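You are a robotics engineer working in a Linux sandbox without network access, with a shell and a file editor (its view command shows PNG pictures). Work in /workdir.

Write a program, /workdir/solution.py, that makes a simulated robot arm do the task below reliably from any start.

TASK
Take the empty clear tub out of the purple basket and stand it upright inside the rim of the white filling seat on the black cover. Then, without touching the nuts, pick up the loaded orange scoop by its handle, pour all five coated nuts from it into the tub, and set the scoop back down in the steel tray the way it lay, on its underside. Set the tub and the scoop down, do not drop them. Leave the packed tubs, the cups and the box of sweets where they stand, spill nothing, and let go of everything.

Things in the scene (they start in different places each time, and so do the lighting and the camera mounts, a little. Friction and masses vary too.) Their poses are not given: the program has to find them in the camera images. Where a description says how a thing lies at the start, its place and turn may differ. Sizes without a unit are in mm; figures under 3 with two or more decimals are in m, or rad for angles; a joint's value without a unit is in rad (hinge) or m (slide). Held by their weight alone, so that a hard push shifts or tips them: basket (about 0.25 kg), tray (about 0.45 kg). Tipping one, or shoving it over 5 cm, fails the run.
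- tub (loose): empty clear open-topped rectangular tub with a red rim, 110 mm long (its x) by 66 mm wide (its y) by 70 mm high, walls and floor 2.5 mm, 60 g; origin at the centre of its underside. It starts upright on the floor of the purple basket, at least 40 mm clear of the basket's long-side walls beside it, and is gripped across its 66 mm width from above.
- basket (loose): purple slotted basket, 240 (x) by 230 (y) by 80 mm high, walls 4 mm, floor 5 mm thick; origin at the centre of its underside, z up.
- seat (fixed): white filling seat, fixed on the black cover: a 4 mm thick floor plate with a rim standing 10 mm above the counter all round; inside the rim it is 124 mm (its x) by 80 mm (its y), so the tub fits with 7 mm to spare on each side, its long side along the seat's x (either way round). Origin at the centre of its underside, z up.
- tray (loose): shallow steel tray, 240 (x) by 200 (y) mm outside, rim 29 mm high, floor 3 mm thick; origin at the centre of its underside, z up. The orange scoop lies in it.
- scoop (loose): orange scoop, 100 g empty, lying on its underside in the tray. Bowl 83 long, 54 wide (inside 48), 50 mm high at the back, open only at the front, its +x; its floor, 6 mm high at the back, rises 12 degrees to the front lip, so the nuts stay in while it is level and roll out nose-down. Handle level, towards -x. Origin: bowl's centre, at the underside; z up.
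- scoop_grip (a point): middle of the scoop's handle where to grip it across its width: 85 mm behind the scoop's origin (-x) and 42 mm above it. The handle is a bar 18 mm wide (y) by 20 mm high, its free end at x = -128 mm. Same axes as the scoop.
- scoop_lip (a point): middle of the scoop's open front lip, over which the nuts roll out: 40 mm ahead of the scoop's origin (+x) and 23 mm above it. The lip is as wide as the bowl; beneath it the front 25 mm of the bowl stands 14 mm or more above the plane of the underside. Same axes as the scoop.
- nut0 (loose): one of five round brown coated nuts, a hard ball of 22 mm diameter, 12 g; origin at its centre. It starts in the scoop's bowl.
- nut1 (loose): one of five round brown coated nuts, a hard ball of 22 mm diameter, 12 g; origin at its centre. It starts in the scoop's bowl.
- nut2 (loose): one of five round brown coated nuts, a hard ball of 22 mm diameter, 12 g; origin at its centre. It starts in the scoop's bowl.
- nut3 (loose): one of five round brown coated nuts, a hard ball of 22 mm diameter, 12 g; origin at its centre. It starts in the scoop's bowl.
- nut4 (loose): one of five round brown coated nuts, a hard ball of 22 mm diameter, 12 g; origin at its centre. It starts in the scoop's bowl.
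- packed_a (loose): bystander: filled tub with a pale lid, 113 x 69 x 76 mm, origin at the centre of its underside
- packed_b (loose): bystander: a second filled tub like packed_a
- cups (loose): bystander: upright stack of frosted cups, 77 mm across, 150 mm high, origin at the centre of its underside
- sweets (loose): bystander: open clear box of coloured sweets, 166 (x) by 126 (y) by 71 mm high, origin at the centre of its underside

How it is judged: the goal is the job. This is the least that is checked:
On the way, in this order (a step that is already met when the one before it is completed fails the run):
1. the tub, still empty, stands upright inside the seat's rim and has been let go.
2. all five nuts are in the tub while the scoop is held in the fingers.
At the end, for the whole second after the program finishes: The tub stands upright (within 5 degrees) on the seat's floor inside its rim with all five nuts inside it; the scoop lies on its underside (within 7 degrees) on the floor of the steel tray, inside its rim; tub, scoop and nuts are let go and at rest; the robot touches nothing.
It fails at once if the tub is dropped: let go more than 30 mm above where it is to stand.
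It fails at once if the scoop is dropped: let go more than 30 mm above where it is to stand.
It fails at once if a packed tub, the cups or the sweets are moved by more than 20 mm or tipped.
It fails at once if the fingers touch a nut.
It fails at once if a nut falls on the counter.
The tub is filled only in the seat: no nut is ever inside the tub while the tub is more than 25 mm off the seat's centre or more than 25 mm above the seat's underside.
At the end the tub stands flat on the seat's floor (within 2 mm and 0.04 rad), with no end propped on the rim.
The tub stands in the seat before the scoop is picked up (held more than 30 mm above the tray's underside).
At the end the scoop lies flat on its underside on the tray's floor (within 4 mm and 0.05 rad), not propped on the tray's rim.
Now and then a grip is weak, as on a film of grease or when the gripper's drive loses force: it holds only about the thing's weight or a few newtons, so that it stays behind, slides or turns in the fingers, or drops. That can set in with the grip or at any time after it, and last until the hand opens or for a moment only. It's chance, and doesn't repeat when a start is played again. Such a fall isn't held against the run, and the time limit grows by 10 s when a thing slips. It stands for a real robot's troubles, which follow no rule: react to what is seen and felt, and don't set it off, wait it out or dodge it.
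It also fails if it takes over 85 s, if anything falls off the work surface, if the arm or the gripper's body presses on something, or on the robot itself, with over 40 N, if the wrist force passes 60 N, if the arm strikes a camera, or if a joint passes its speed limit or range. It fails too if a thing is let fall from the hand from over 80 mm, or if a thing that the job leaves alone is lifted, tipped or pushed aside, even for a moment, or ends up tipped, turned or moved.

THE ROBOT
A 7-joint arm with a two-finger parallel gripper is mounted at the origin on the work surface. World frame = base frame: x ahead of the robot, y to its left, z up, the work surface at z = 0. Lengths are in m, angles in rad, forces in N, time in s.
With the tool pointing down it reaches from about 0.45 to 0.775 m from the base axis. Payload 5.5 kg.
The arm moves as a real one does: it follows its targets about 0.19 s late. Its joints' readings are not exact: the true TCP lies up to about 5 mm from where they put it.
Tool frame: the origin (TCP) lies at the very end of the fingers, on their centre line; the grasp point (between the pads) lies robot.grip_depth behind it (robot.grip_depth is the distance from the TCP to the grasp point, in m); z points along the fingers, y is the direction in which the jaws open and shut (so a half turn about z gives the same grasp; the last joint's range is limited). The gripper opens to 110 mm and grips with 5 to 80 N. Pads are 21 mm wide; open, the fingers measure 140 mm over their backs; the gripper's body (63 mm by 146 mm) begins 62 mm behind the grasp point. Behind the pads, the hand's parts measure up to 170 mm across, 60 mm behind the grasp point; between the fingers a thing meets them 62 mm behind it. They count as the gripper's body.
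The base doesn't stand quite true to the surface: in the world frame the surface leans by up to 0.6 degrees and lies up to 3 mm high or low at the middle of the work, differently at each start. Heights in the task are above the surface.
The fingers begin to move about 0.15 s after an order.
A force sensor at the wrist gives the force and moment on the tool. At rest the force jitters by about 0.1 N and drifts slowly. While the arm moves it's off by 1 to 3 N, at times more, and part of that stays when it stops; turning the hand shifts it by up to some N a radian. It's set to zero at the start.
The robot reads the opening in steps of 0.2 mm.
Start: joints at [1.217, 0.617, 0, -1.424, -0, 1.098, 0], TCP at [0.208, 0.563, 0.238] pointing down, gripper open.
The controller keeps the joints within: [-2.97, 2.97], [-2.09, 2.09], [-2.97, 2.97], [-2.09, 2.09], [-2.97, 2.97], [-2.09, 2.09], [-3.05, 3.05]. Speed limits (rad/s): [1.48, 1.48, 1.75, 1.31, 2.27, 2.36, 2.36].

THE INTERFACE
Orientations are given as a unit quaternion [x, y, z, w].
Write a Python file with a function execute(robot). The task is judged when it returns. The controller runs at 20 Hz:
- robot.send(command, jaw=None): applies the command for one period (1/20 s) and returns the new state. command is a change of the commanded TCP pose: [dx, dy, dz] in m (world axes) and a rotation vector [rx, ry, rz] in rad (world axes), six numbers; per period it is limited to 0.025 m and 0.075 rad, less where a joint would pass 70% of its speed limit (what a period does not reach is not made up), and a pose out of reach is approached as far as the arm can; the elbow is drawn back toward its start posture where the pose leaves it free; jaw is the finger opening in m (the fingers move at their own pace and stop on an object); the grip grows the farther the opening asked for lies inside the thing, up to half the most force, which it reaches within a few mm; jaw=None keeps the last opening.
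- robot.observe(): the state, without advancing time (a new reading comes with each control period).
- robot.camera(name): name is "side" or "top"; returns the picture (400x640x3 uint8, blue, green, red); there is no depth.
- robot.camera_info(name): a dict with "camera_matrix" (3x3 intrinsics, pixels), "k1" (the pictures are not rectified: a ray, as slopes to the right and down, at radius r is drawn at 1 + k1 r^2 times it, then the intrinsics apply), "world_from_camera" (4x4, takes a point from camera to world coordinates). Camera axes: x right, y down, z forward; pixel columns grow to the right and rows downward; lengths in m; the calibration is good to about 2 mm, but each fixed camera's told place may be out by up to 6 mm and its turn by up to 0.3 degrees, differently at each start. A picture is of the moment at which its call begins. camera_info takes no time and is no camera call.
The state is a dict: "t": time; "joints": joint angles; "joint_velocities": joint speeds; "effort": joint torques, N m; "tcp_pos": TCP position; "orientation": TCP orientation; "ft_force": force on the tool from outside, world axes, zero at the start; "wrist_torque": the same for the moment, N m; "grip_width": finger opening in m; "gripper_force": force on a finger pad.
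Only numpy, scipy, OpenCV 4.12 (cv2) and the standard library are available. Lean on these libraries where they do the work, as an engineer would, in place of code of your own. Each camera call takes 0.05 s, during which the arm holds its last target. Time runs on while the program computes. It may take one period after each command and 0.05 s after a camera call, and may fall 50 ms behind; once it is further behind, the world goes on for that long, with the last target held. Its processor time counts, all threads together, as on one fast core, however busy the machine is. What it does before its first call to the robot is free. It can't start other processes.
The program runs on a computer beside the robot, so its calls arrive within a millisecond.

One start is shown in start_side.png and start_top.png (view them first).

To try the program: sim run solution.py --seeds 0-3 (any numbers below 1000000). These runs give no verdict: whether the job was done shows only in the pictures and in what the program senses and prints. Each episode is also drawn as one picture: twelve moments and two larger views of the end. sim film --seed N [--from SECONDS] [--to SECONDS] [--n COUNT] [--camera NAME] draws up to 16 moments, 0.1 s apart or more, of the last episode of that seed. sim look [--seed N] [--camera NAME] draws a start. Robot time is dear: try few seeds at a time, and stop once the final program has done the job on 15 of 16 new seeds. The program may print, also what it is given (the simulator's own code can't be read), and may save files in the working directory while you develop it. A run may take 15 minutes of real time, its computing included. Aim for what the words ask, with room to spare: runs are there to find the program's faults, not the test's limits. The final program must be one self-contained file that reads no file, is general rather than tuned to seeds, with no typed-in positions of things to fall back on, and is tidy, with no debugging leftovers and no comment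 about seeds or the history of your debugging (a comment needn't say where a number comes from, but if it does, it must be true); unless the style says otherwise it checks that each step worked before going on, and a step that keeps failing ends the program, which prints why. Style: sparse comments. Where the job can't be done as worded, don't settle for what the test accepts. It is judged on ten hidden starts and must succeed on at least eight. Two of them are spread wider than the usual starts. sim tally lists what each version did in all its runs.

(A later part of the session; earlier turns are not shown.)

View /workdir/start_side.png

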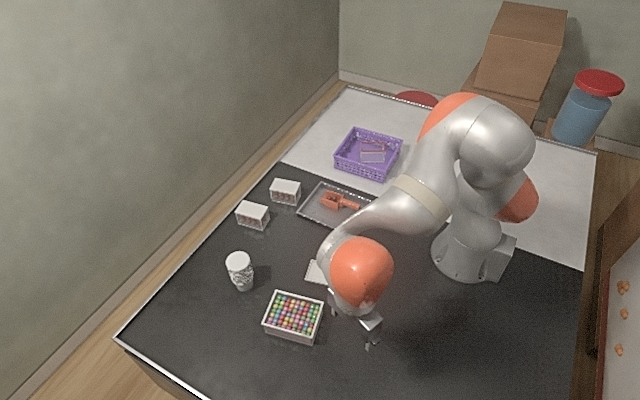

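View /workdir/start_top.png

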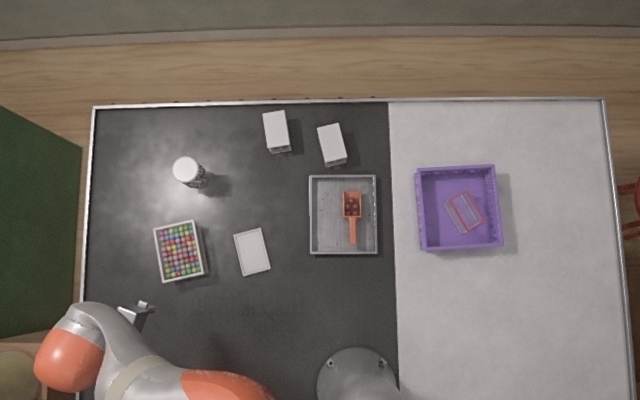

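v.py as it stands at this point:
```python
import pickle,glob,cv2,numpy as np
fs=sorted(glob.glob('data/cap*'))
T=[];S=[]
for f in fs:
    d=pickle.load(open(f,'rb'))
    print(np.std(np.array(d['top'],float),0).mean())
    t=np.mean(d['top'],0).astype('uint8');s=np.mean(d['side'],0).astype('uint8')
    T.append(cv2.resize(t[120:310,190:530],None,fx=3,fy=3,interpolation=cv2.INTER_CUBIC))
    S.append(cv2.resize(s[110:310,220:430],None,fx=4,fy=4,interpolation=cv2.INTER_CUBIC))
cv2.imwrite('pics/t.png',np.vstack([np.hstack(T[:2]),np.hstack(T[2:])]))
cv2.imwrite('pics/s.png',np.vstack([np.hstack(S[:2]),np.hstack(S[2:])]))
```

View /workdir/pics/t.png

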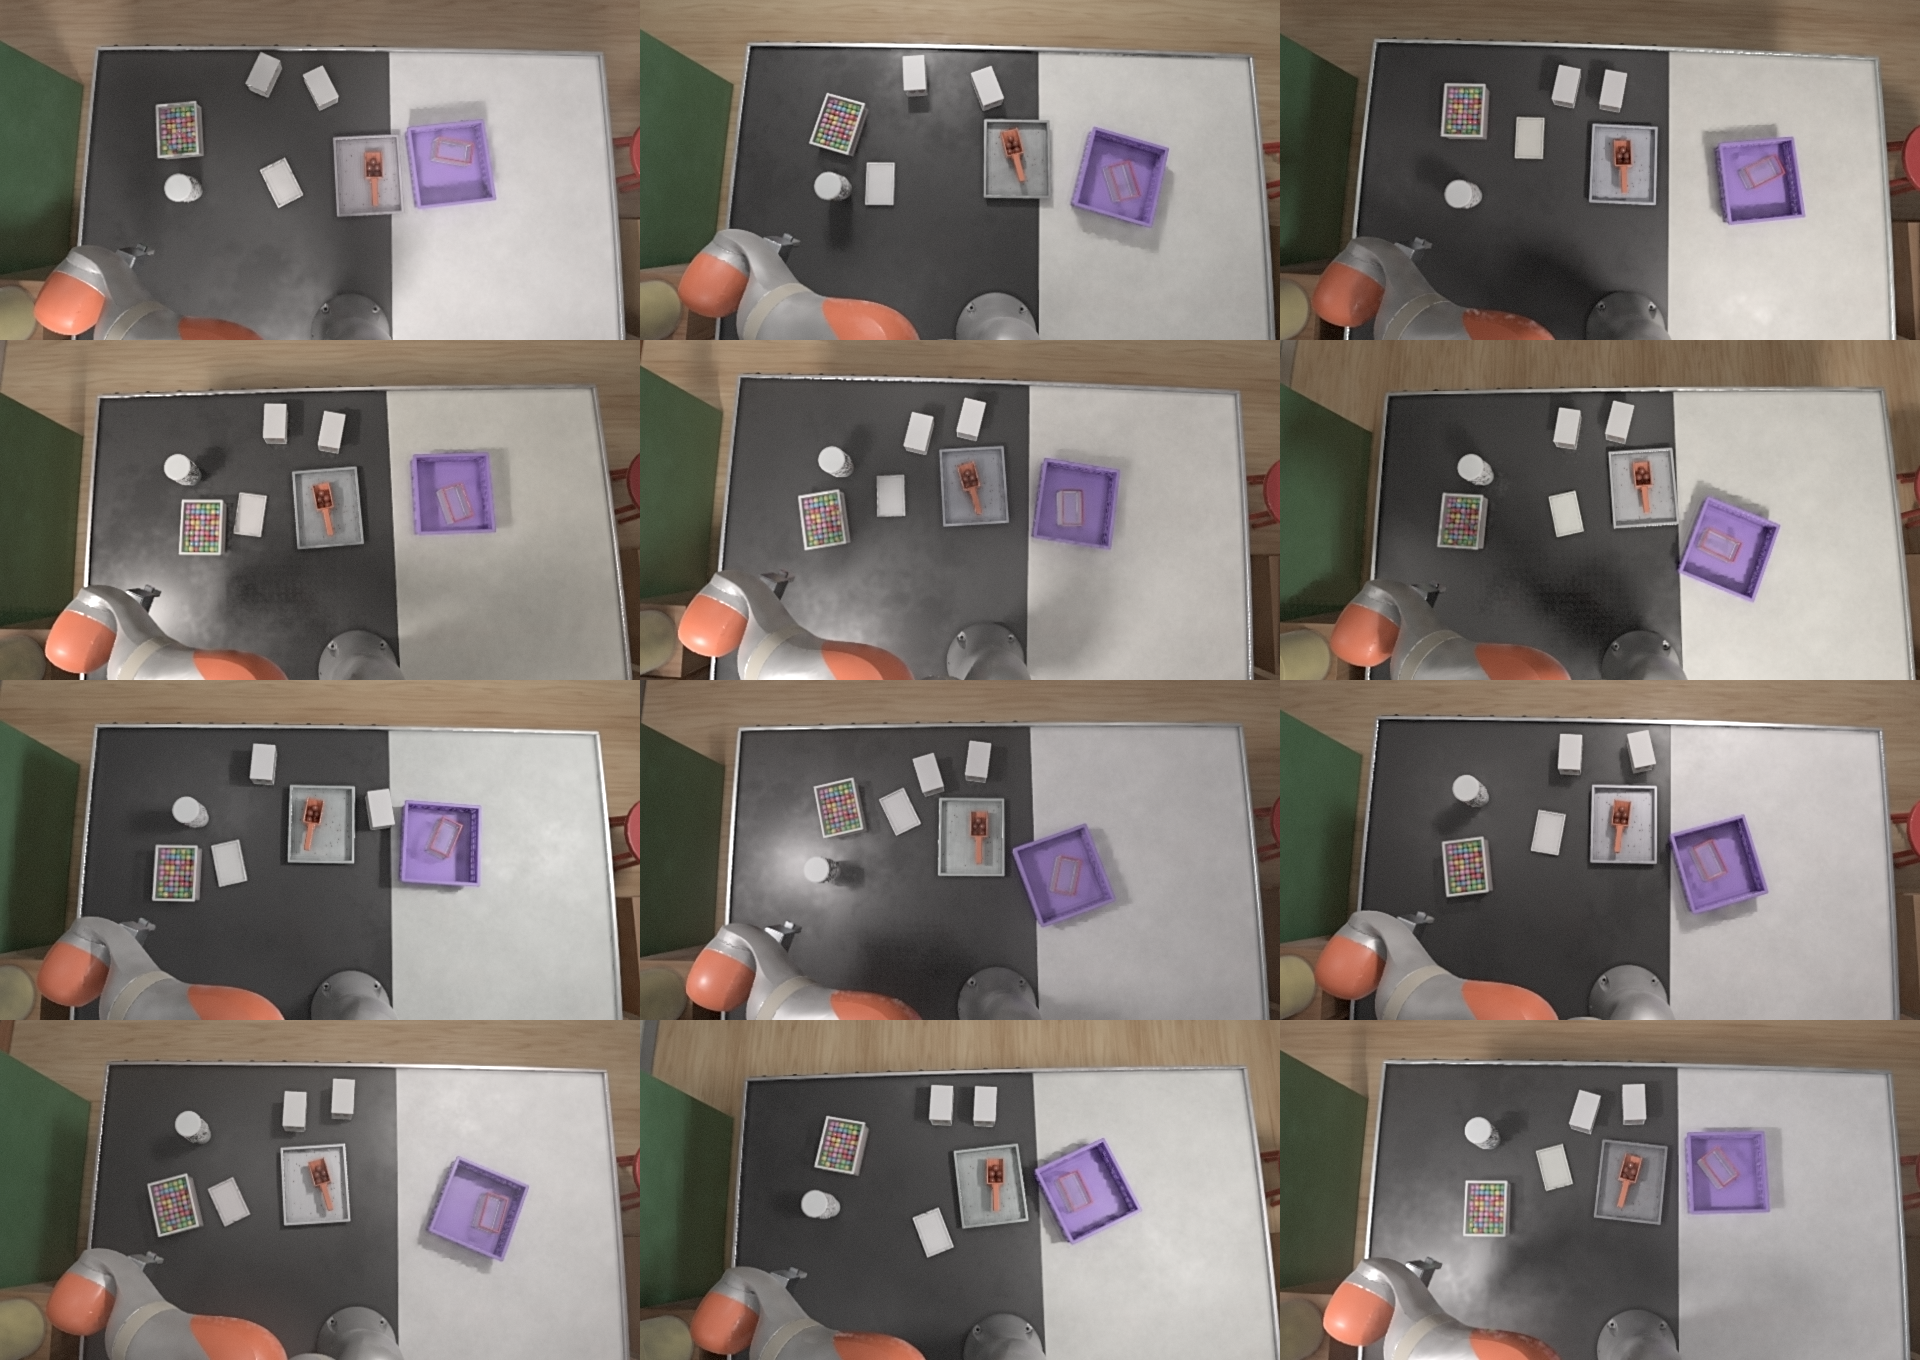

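```bash
cd /workdir; cat > v2.py <<'E'
import pickle,glob,cv2,numpy as np
def proj(info,P):
    T=info['world_from_camera'];K=info['camera_matrix']
    c=(P-T[:3,3])@T[:3,:3]; s=c[...,:2]/c[...,2:]
    s=s*(1+info['k1']*(s*s).sum(-1,keepdims=True))
    return s*[K[0,0],K[1,1]]+K[:2,2]
def back(info,uv,z):
    T=info['world_from_camera'];K=info['camera_matrix']
    s=cv2.undistortPoints(np.array([[uv]],float),K,np.array([info['k1'],0,0,0]))[0,0]
    d=T[:3,:3]@[*s,1];return T[:3,3]+d*(z-T[2,3])/d[2]
fs=sorted(glob.glob('data/cap*'))
px=[[(122,324),(466,322),(735,468)],[(222,380),(485,325),(800,335)],[(214,285),(463,355),(812,235)],[(162,398),(405,362),(872,280)]]
rows=[]
for f,p in zip(fs,px):
    d=pickle.load(open(f,'rb'));im=np.mean(d['top'],0).astype('float32');row=[]
    for k,((u,v),z) in enumerate(zip(p,(.01,.055,.075))):
        c=back(d['top_info'],(u/3+190,v/3+120),z);print(c.round(3),end=' ')
        g=np.mgrid[-200:200,-200:200]*.0005
        P=np.stack([c[0]-g[0],c[1]-g[1],0*g[0]+z],-1)
        o=cv2.remap(im,proj(d['top_info'],P).astype('float32'),None,cv2.INTER_CUBIC)
        row.append(o)
        if k: row.append(np.repeat((o@[-.46,-.54,1])[...,None]*(2 if k==1 else 4)+40,3,-1))
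    print()
    rows.append(np.hstack(row))
cv2.imwrite('pics/t.png',np.clip(np.vstack(rows),0,255).astype('uint8'))
E
python3 v2.py
```

View /workdir/pics/t.png

```text
[0.5   0.383 0.01 ] [0.502 0.017 0.055] [ 0.354 -0.255  0.075] 
[0.417 0.298 0.01 ] [0.478 0.022 0.055] [ 0.473 -0.298  0.075] 
[0.543 0.301 0.01 ] [0.458 0.038 0.055] [ 0.573 -0.326  0.075] 
[0.428 0.336 0.01 ] [0.46  0.082 0.055] [ 0.537 -0.392  0.075]
```

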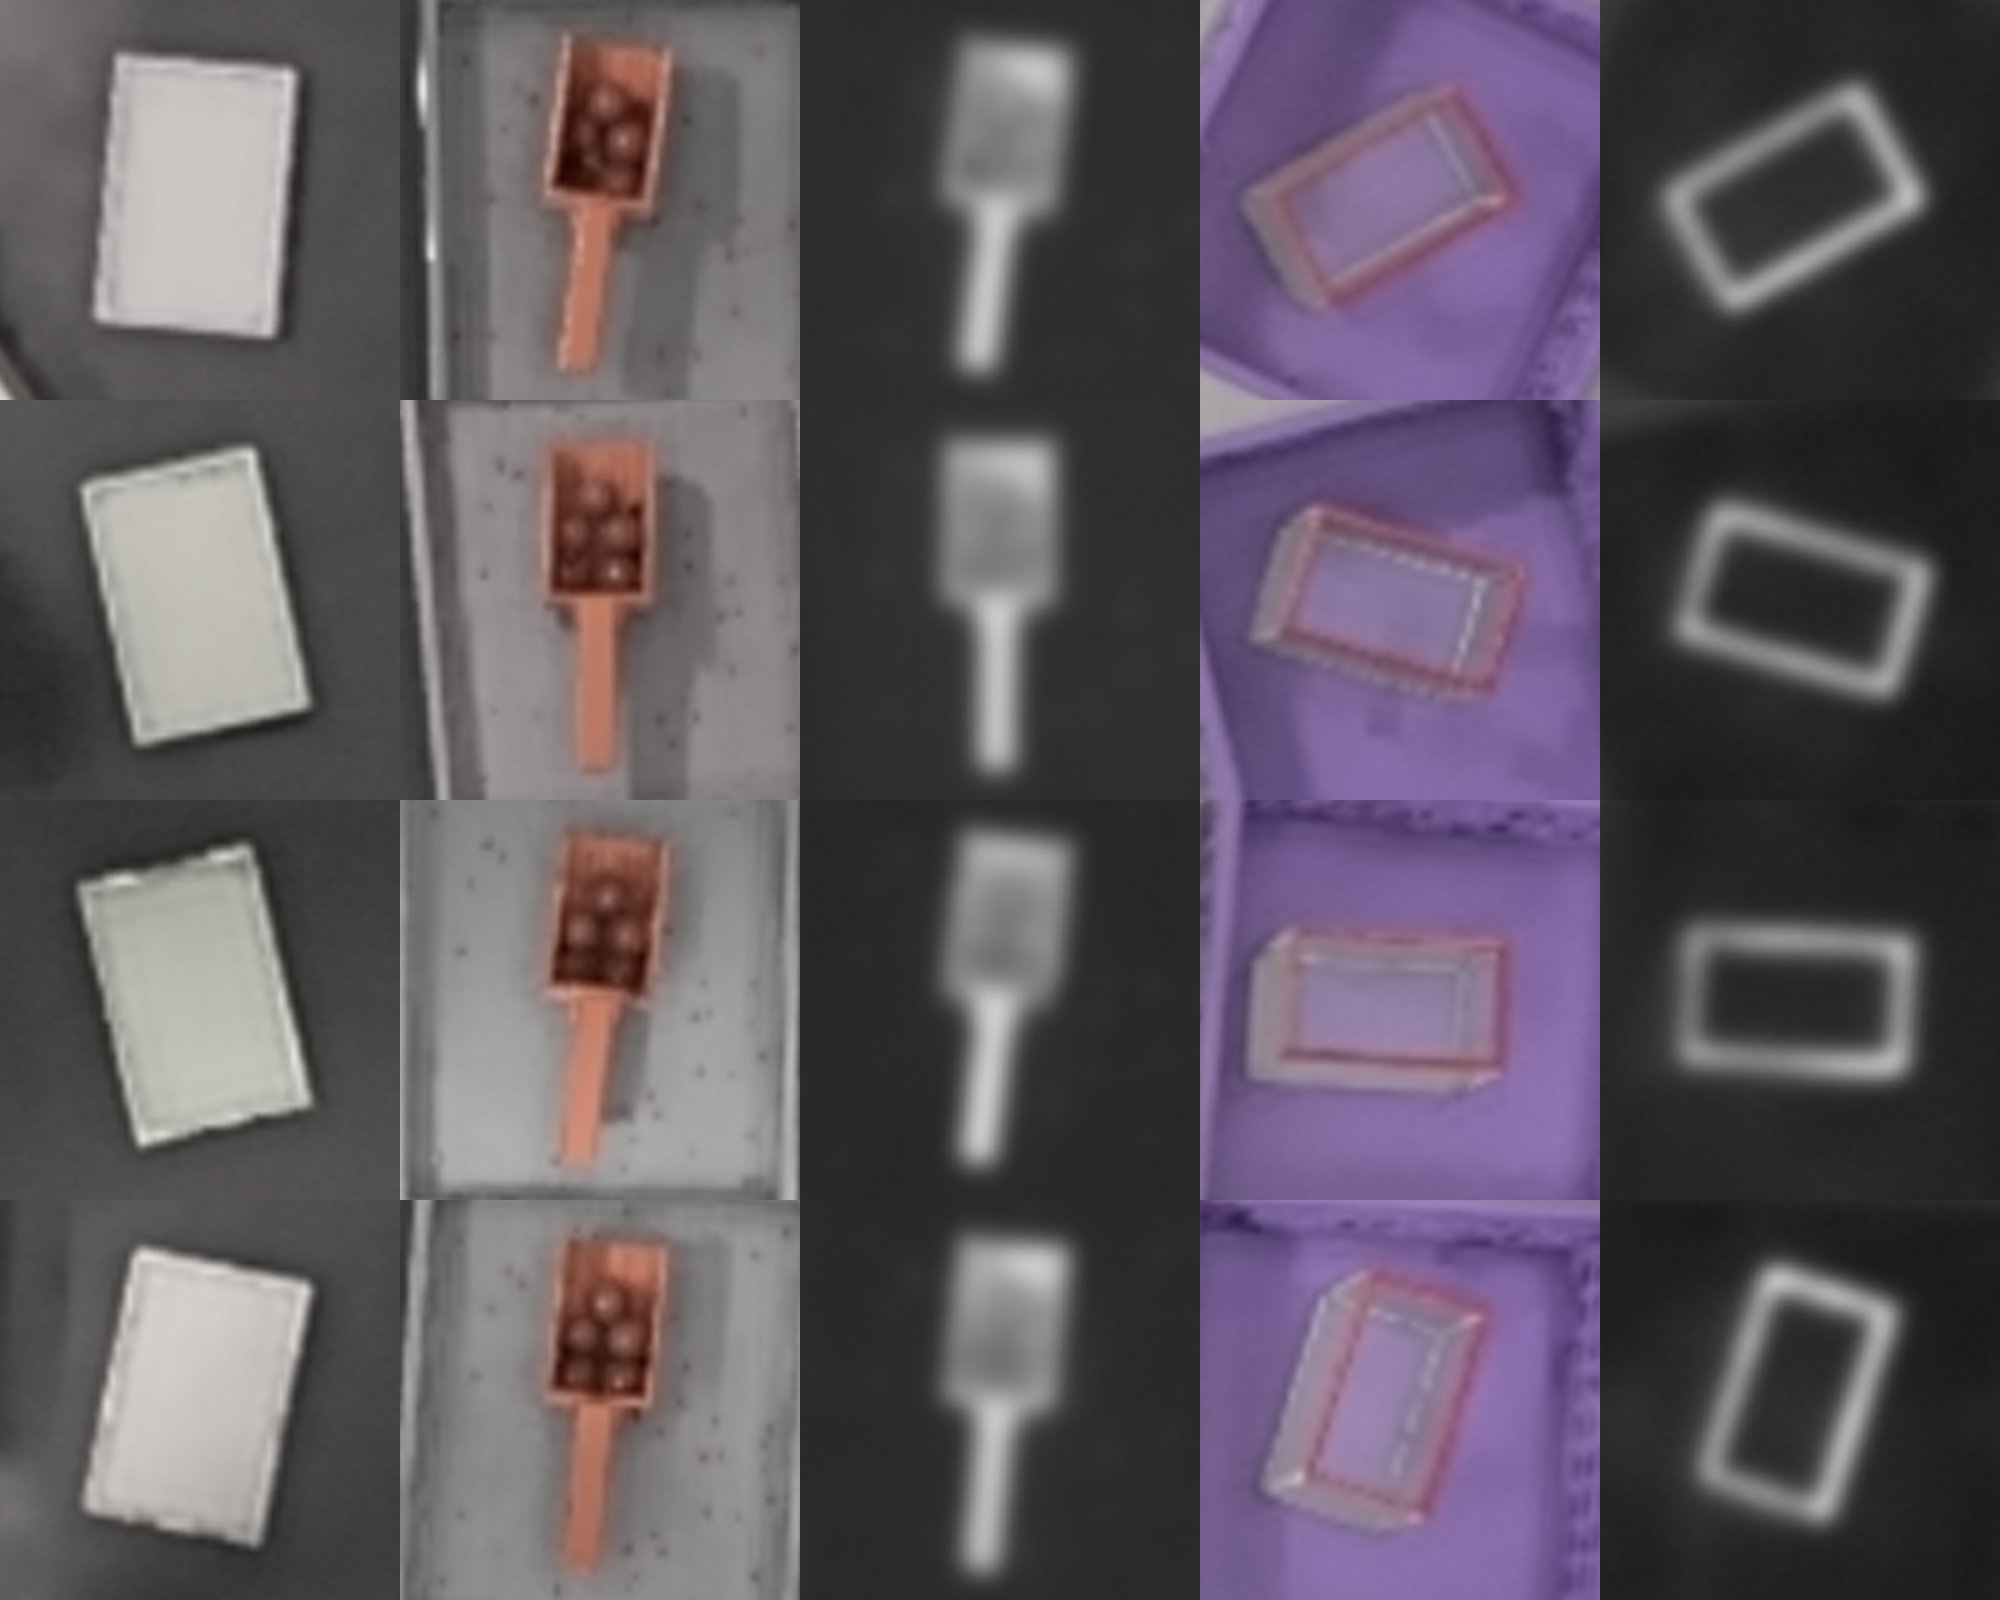

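```bash
cd /workdir; cat > p1.py <<'E'
"""Seat the empty tub, pour the scoop's nuts into it and lay the scoop back in its tray."""
import itertools

import cv2
import numpy as np
from scipy.ndimage import map_coordinates, maximum_filter
from scipy.optimize import least_squares, minimize
from scipy.spatial.transform import Rotation

DT = 0.05
TUB = np.array([0.110, 0.066, 0.070])
SEAT = np.array([0.134, 0.090, 0.010])
BASKET = np.array([0.240, 0.230, 0.080])
SEAT_FLOOR, BASKET_FLOOR, TRAY_FLOOR = 0.004, 0.005, 0.003
SCOOP_GRIP = np.array([-0.085, 0.0, 0.042])
SCOOP_LIP = np.array([0.040, 0.0, 0.023])

# Weights on blue, green and red. RED is blind to both grey and purple.
RED = np.float32([-0.46, -0.54, 1.0])
PURPLE = np.float32([1.0, -1.0, 0.0])
GREY = np.float32([0.2, 0.6, 0.2])

CELL = 0.004
GRID = np.stack(np.mgrid[0.1:0.95:CELL, -0.8:0.8:CELL], -1)


class Failure(Exception):
    pass


# ---- Geometry ----

def pose(x=0.0, y=0.0, z=0.0, yaw=0.0, pitch=0.0, roll=0.0):
    T = np.eye(4)
    T[:3, :3] = Rotation.from_euler("ZYX", [yaw, pitch, roll]).as_matrix()
    T[:3, 3] = x, y, z
    return T


def coords(T):
    return np.r_[T[:3, 3], Rotation.from_matrix(T[:3, :3]).as_euler("ZYX")]


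def apply(T, points):
    return np.asarray(points) @ T[:3, :3].T + T[:3, 3]


def wrap(angle, period=2 * np.pi):
    return (angle + period / 2) % period - period / 2


def box(xs, ys, zs):
    return np.array(list(itertools.product(xs, ys, zs)))


def corners(size):
    return box((-0.5, 0.5), (-0.5, 0.5), (0, 1)) * size


def outline(length, width, z, grow=0.0):
    """Points on the four sides of a rectangle, each side moved outward by `grow`."""
    s = np.linspace(-0.44, 0.44, 16)
    ends = [box([k * (length / 2 + grow)], s * width, [z]) for k in (-1, 1)]
    sides = [box(s * length, [k * (width / 2 + grow)], [z]) for k in (-1, 1)]
    return np.array(ends + sides)


inv = np.linalg.inv
RIM_BANDS = np.array([outline(0.108, 0.064, 0.069, g) for g in (-0.009, 0.0, 0.009)])
SEAT_BANDS = np.array([outline(*SEAT[:2], 0.0075, g) for g in (-0.003, 0.003)])
SCOOP_PARTS = [
    box((-0.128, -0.041), (-0.009, 0.009), (0.032, 0.052)),
    np.r_[box((-0.0415, 0.0165), (-0.027, 0.027), (0.0, 0.050)),
          box([0.0415], (-0.027, 0.027), (0.014, 0.050))],
]


# ---- Vision ----

class View:
    """The mean of a few pictures from one camera, with its calibration."""

    def __init__(self, robot, name, frames=2):
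        info = robot.camera_info(name)
        self.K, self.k1 = np.asarray(info["camera_matrix"]), info["k1"]
        self.from_world = inv(info["world_from_camera"])
        self.image = np.mean([robot.camera(name) for _ in range(frames)], 0, dtype=np.float32)
        self.red, self.grey = self.image @ RED, self.image @ GREY

    def project(self, points):
        p = apply(self.from_world, points)
        s = p[..., :2] / p[..., 2:]
        s = s * (1 + self.k1 * np.sum(s * s, -1, keepdims=True))
        return s * np.diag(self.K)[:2] + self.K[:2, 2]

    def sample(self, channel, points):
        uv = self.project(points)
        return map_coordinates(channel, [uv[..., 1], uv[..., 0]], order=1, mode="nearest")

    def plan(self, channel, z):
        return self.sample(channel, np.dstack([GRID, np.full(GRID.shape[:2], z)]))


def search(plan, shape, reach, turn, count=1):
    """The best (x, y, yaw) matches in a plan view of shape(x, y), a signed template."""
    n = int(reach / CELL)
    gx, gy = np.mgrid[-n:n + 1, -n:n + 1] * CELL
    yaws = np.arange(-turn / 2, turn / 2, np.pi / 18)
    scores = []
    for c, s in zip(np.cos(yaws), np.sin(yaws)):
        t = shape(c * gx + s * gy, c * gy - s * gx)
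        kernel = (t > 0) / np.sum(t > 0) - (t < 0) / np.sum(t < 0)
        scores.append(cv2.filter2D(plan, -1, np.float32(kernel)))
    best, which = np.max(scores, 0), np.argmax(scores, 0)
    peaks = np.argwhere(best == maximum_filter(best, 15))
    peaks = peaks[np.argsort(-best[tuple(peaks.T)])[:count]]
    return [np.r_[GRID[i, j], yaws[which[i, j]]] for i, j in peaks]


def outside(x, y, length, width):
    return np.maximum(abs(x) - length / 2, abs(y) - width / 2)


def refine(score, start, steps):
    """Climb to the nearest maximum of score; returns the parameters and their score."""
    n, steps = len(start), np.asarray(steps)
    found = minimize(lambda u: -score(start + u * steps), np.zeros(n), method="Nelder-Mead",
                     options={"initial_simplex": np.eye(n + 1, n), "xatol": 0.03, "fatol": np.inf})
    return start + found.x * steps, -found.fun


def rim_ridge(view, tub):
    """How much redder the tub's rim is than what lies to either side of it, point by point."""
    inner, rim, outer = view.sample(view.red, apply(tub, RIM_BANDS))
    return np.clip(rim - (inner + outer) / 2 - np.maximum(abs(inner - outer) - 10, 0), -10, 40)


def seat_edges(view, seat):
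    inner, outer = view.sample(view.grey, apply(seat, SEAT_BANDS))
    return inner - outer


def find_tub(view, floor):
    """The upright tub's pose, or None."""
    def ring(x, y):
        d = abs(outside(x, y, 0.108, 0.064))
        return (d < 0.004) * 1 - ((d > 0.008) & (d < 0.014))

    thin = cv2.morphologyEx(view.plan(view.red, floor + TUB[2]), cv2.MORPH_TOPHAT, np.ones((6, 6)))
    fits = []
    for start in search(np.minimum(thin, 20), ring, 0.085, np.pi, 3):
        p, _ = refine(lambda p: rim_ridge(view, pose(*p[:2], floor, p[2])).mean(), start, [0.003, 0.003, 0.06])
        fits.append(pose(*p[:2], floor, p[2]))
    weakest_side = [rim_ridge(view, T).mean(1).min() for T in fits]
    return fits[np.argmax(weakest_side)] if max(weakest_side) > 5 else None


def find_seat(view):
    def plate(x, y):
        d = outside(x, y, *SEAT[:2])
        return np.where(abs(d) < 0.010, -d, 0)

    def likeness(seat):
        # The packed tubs' lids are as white, but do not fill the outline evenly.
        face = view.sample(view.grey, apply(seat, outline(*SEAT, -0.009)))
        return np.percentile(seat_edges(view, seat), 15) - 3 * face.std()

    fits = []
    for start in search(view.plan(view.grey, SEAT[2]), plate, 0.1, np.pi, 6):
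        p, _ = refine(lambda p: seat_edges(view, pose(*p[:2], 0, p[2])).mean(), start, [0.003, 0.003, 0.06])
        fits.append(pose(*p[:2], 0, p[2]))
    seat = max(fits, key=likeness)
    print('seat', np.round(sorted(map(likeness, fits))[::-1][:3]))  #DBG
    if likeness(seat) < 5:
        raise Failure("the seat is not to be seen")
    return seat


def find_basket(view):
    mask = np.uint8(view.image @ PURPLE > 0.25 * view.grey + 8)
    contours, _ = cv2.findContours(mask, cv2.RETR_EXTERNAL, cv2.CHAIN_APPROX_SIMPLE)
    if not contours:
        raise Failure("the basket is not to be seen")
    contour = max(contours, key=cv2.contourArea)
    filled = cv2.fillConvexPoly(np.zeros_like(mask), cv2.convexHull(contour), 1)
    centre, _, degrees = cv2.minAreaRect(np.float32(GRID[view.plan(filled, BASKET[2]) > 0]))
    angles = np.linspace(0, 2 * np.pi, 48, endpoint=False)
    directions = np.array([np.cos(angles), np.sin(angles)])
    extent = (contour[:, 0] @ directions).max(0)

    def misfit(p):
        hull = view.project(apply(pose(*p[:2], 0, p[2]), corners(BASKET)))
        return (hull @ directions).max(0) + p[3] - extent

    fits = [least_squares(misfit, [*centre, np.radians(degrees + k), 0]) for k in (0, 90)]
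    p = min(fits, key=lambda f: f.cost).x
    return pose(*p[:2], 0, p[2])


def scoop_matcher(view, near, hidden=()):
    """A function scoring, from 0 to 1, how well a scoop pose explains the orange about `near`."""
    half, fine = 36, 3
    centre = np.rint(view.project(apply(near, [-0.045, 0, 0.03])))
    size = 2 * half + 1

    def draw(points):
        uv = (view.project(points) - centre + half + 0.5) * fine - 0.5
        canvas = np.zeros((size * fine, size * fine), np.uint8)
        cv2.fillConvexPoly(canvas, cv2.convexHull(np.int32(uv * 16)), 255, cv2.LINE_AA, 4)
        small = cv2.resize(canvas, (size, size), interpolation=cv2.INTER_AREA)
        return cv2.GaussianBlur(np.float32(small) / 255, (0, 0), 1.2).ravel()

    visible = sum((draw(part) for part in hidden), np.zeros(size * size)) < 0.05
    seen = cv2.getRectSubPix(view.red, (size, size), tuple(centre)).ravel()[visible]
    seen = seen - seen.mean()

    def score(scoop):
        handle, bowl = (draw(apply(scoop, part))[visible] for part in SCOOP_PARTS)
        model = np.minimum(handle + 0.7 * bowl, 1)
        model -= model.mean()
        return model @ seen / (np.linalg.norm(model) * np.linalg.norm(seen) + 1e-6)

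    return score


def find_scoop(view):
    """The pose of the scoop lying on its underside, or None."""
    def silhouette(x, y):
        d = np.minimum(outside(x + 0.085 - 0.045, y, 0.087, 0.018), outside(x - 0.045, y, 0.083, 0.054))
        return np.where(d < 0.016, -d, 0)

    x, y, yaw = search(np.minimum(view.plan(view.red, 0.045), 45), silhouette, 0.11, 2 * np.pi)[0]
    rough = pose(x, y, TRAY_FLOOR, yaw)
    match = scoop_matcher(view, rough @ pose(0.045))

    def placed(p):
        return rough @ pose(*p[:2], 0, p[2]) @ pose(0.045)

    p, score = refine(lambda p: match(placed(p)), np.zeros(3), [0.004, 0.004, 0.06])
    print('scoop score', score)  #DBG
    return placed(p) if score > 0.8 else None
E
cat > t1.py <<'E'
import pickle,glob,time
from p1 import *
np.set_printoptions(precision=4,suppress=True)
class R:
    def __init__(s,i,im): s.i=i;s.im=im
    def camera_info(s,n): return s.i
    def camera(s,n): return s.im
ds=[pickle.load(open(f,'rb')) for f in sorted(glob.glob('data/cap*'))]
rs=[R(d['top_info'],d['top'][0]) for d in ds]+[R(ds[1]['top_info'],cv2.imread(f'pics/look_{i}.png')) for i in range(2,14)]
def crop(v,P,h=32,k=5):
    uv=v.project(P.reshape(-1,3));c=np.rint(uv.mean(0))
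    o=cv2.resize(cv2.getRectSubPix(v.image,(2*h+1,)*2,tuple(c)),(240,240),interpolation=cv2.INTER_CUBIC).clip(0,255).astype('uint8');k=240/(2*h+1)
    for p in (uv-c+h+.5)*k-.5: cv2.circle(o,tuple(np.rint(p).astype(int)),1,(0,255,0),-1)
    return o
O=[]
for r in rs:
    t=time.process_time();v=View(r,'top',1);tub=find_tub(v,.005);seat=find_seat(v);b=find_basket(v);sc=find_scoop(v)
    print(time.process_time()-t,rim_ridge(v,tub).mean(1),[round(np.hypot(*p[:2]),3) for p in(tub[:,3],seat[:,3],apply(sc,SCOOP_GRIP))])
    O.append(np.hstack([crop(v,apply(tub,RIM_BANDS[1])),crop(v,apply(seat,outline(*SEAT))),crop(v,apply(b,outline(*BASKET,-.004)),60),crop(v,apply(sc,np.vstack(SCOOP_PARTS)),38)]))
cv2.imwrite('pics/t.png',np.hstack([np.vstack(O[:8]),np.vstack(O[8:])]))
E
python3 t1.py
```

View /workdir/pics/t.png

```text
seat [ 61. -13. -32.]
scoop score 0.979508101940155
0.45774866299999983 [ 8.306  13.1793 15.766  10.1917] [np.float64(0.435), np.float64(0.634), np.float64(0.458)]
seat [  71.  -20. -124.]
scoop score 0.9828751683235168
0.3915789319999998 [13.2665  7.4597 11.8706 12.9637] [np.float64(0.559), np.float64(0.517), np.float64(0.435)]
seat [  45.  -55. -104.]
scoop score 0.9830995798110962
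0.37328194400000037 [ 5.5346 10.9636 12.6636 10.8994] [np.float64(0.658), np.float64(0.625), np.float64(0.42)]
seat [  49.  -81. -132.]
scoop score 0.9769002795219421
0.3716701920000003 [ 6.6675 14.5017 16.4388 11.9201] [np.float64(0.666), np.float64(0.547), np.float64(0.425)]
seat [ 67. -34. -39.]
scoop score 0.9693767428398132
0.358587977 [14.1152  9.0044 11.9976 13.8874] [np.float64(0.613), np.float64(0.497), np.float64(0.412)]
seat [  79. -106. -114.]
scoop score 0.9812527298927307
0.3671461110000003 [ 8.5923 12.7854 16.703  11.9263] [np.float64(0.589), np.float64(0.57), np.float64(0.486)]
seat [ 82. -77. -87.]
scoop score 0.9757707715034485
0.3582482370000002 [ 5.7294 13.8863 14.3024 10.093 ] [np.float64(0.613), np.float64(0.676), np.float64(0.446)]
seat [ 43. -25. -79.]
scoop score 0.9776650667190552
0.3670189709999998 [ 8.3447  6.3885 11.999  13.5469] [np.float64(0.586), np.float64(0.573), np.float64(0.444)]
seat [ 29. -71. -80.]
scoop score 0.9747307300567627
Traceback (most recent call last):
  File "/workdir/t1.py", line 18, in <module>
    print(time.process_time()-t,rim_ridge(v,tub).mean(1),[round(np.hypot(*p[:2]),3) for p in(tub[:,3],seat[:,3],apply(sc,SCOOP_GRIP))])
                                ~~~~~~~~~^^^^^^^
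  File "/workdir/p1.py", line 134, in rim_ridge
    inner, rim, outer = view.sample(view.red, apply(tub, RIM_BANDS))
                                              ~~~~~^^^^^^^^^^^^^^^^
  File "/workdir/p1.py", line 45, in apply
    return np.asarray(points) @ T[:3, :3].T + T[:3, 3]
                                ~^^^^^^^^
TypeError: 'NoneType' object is not subscriptable
```

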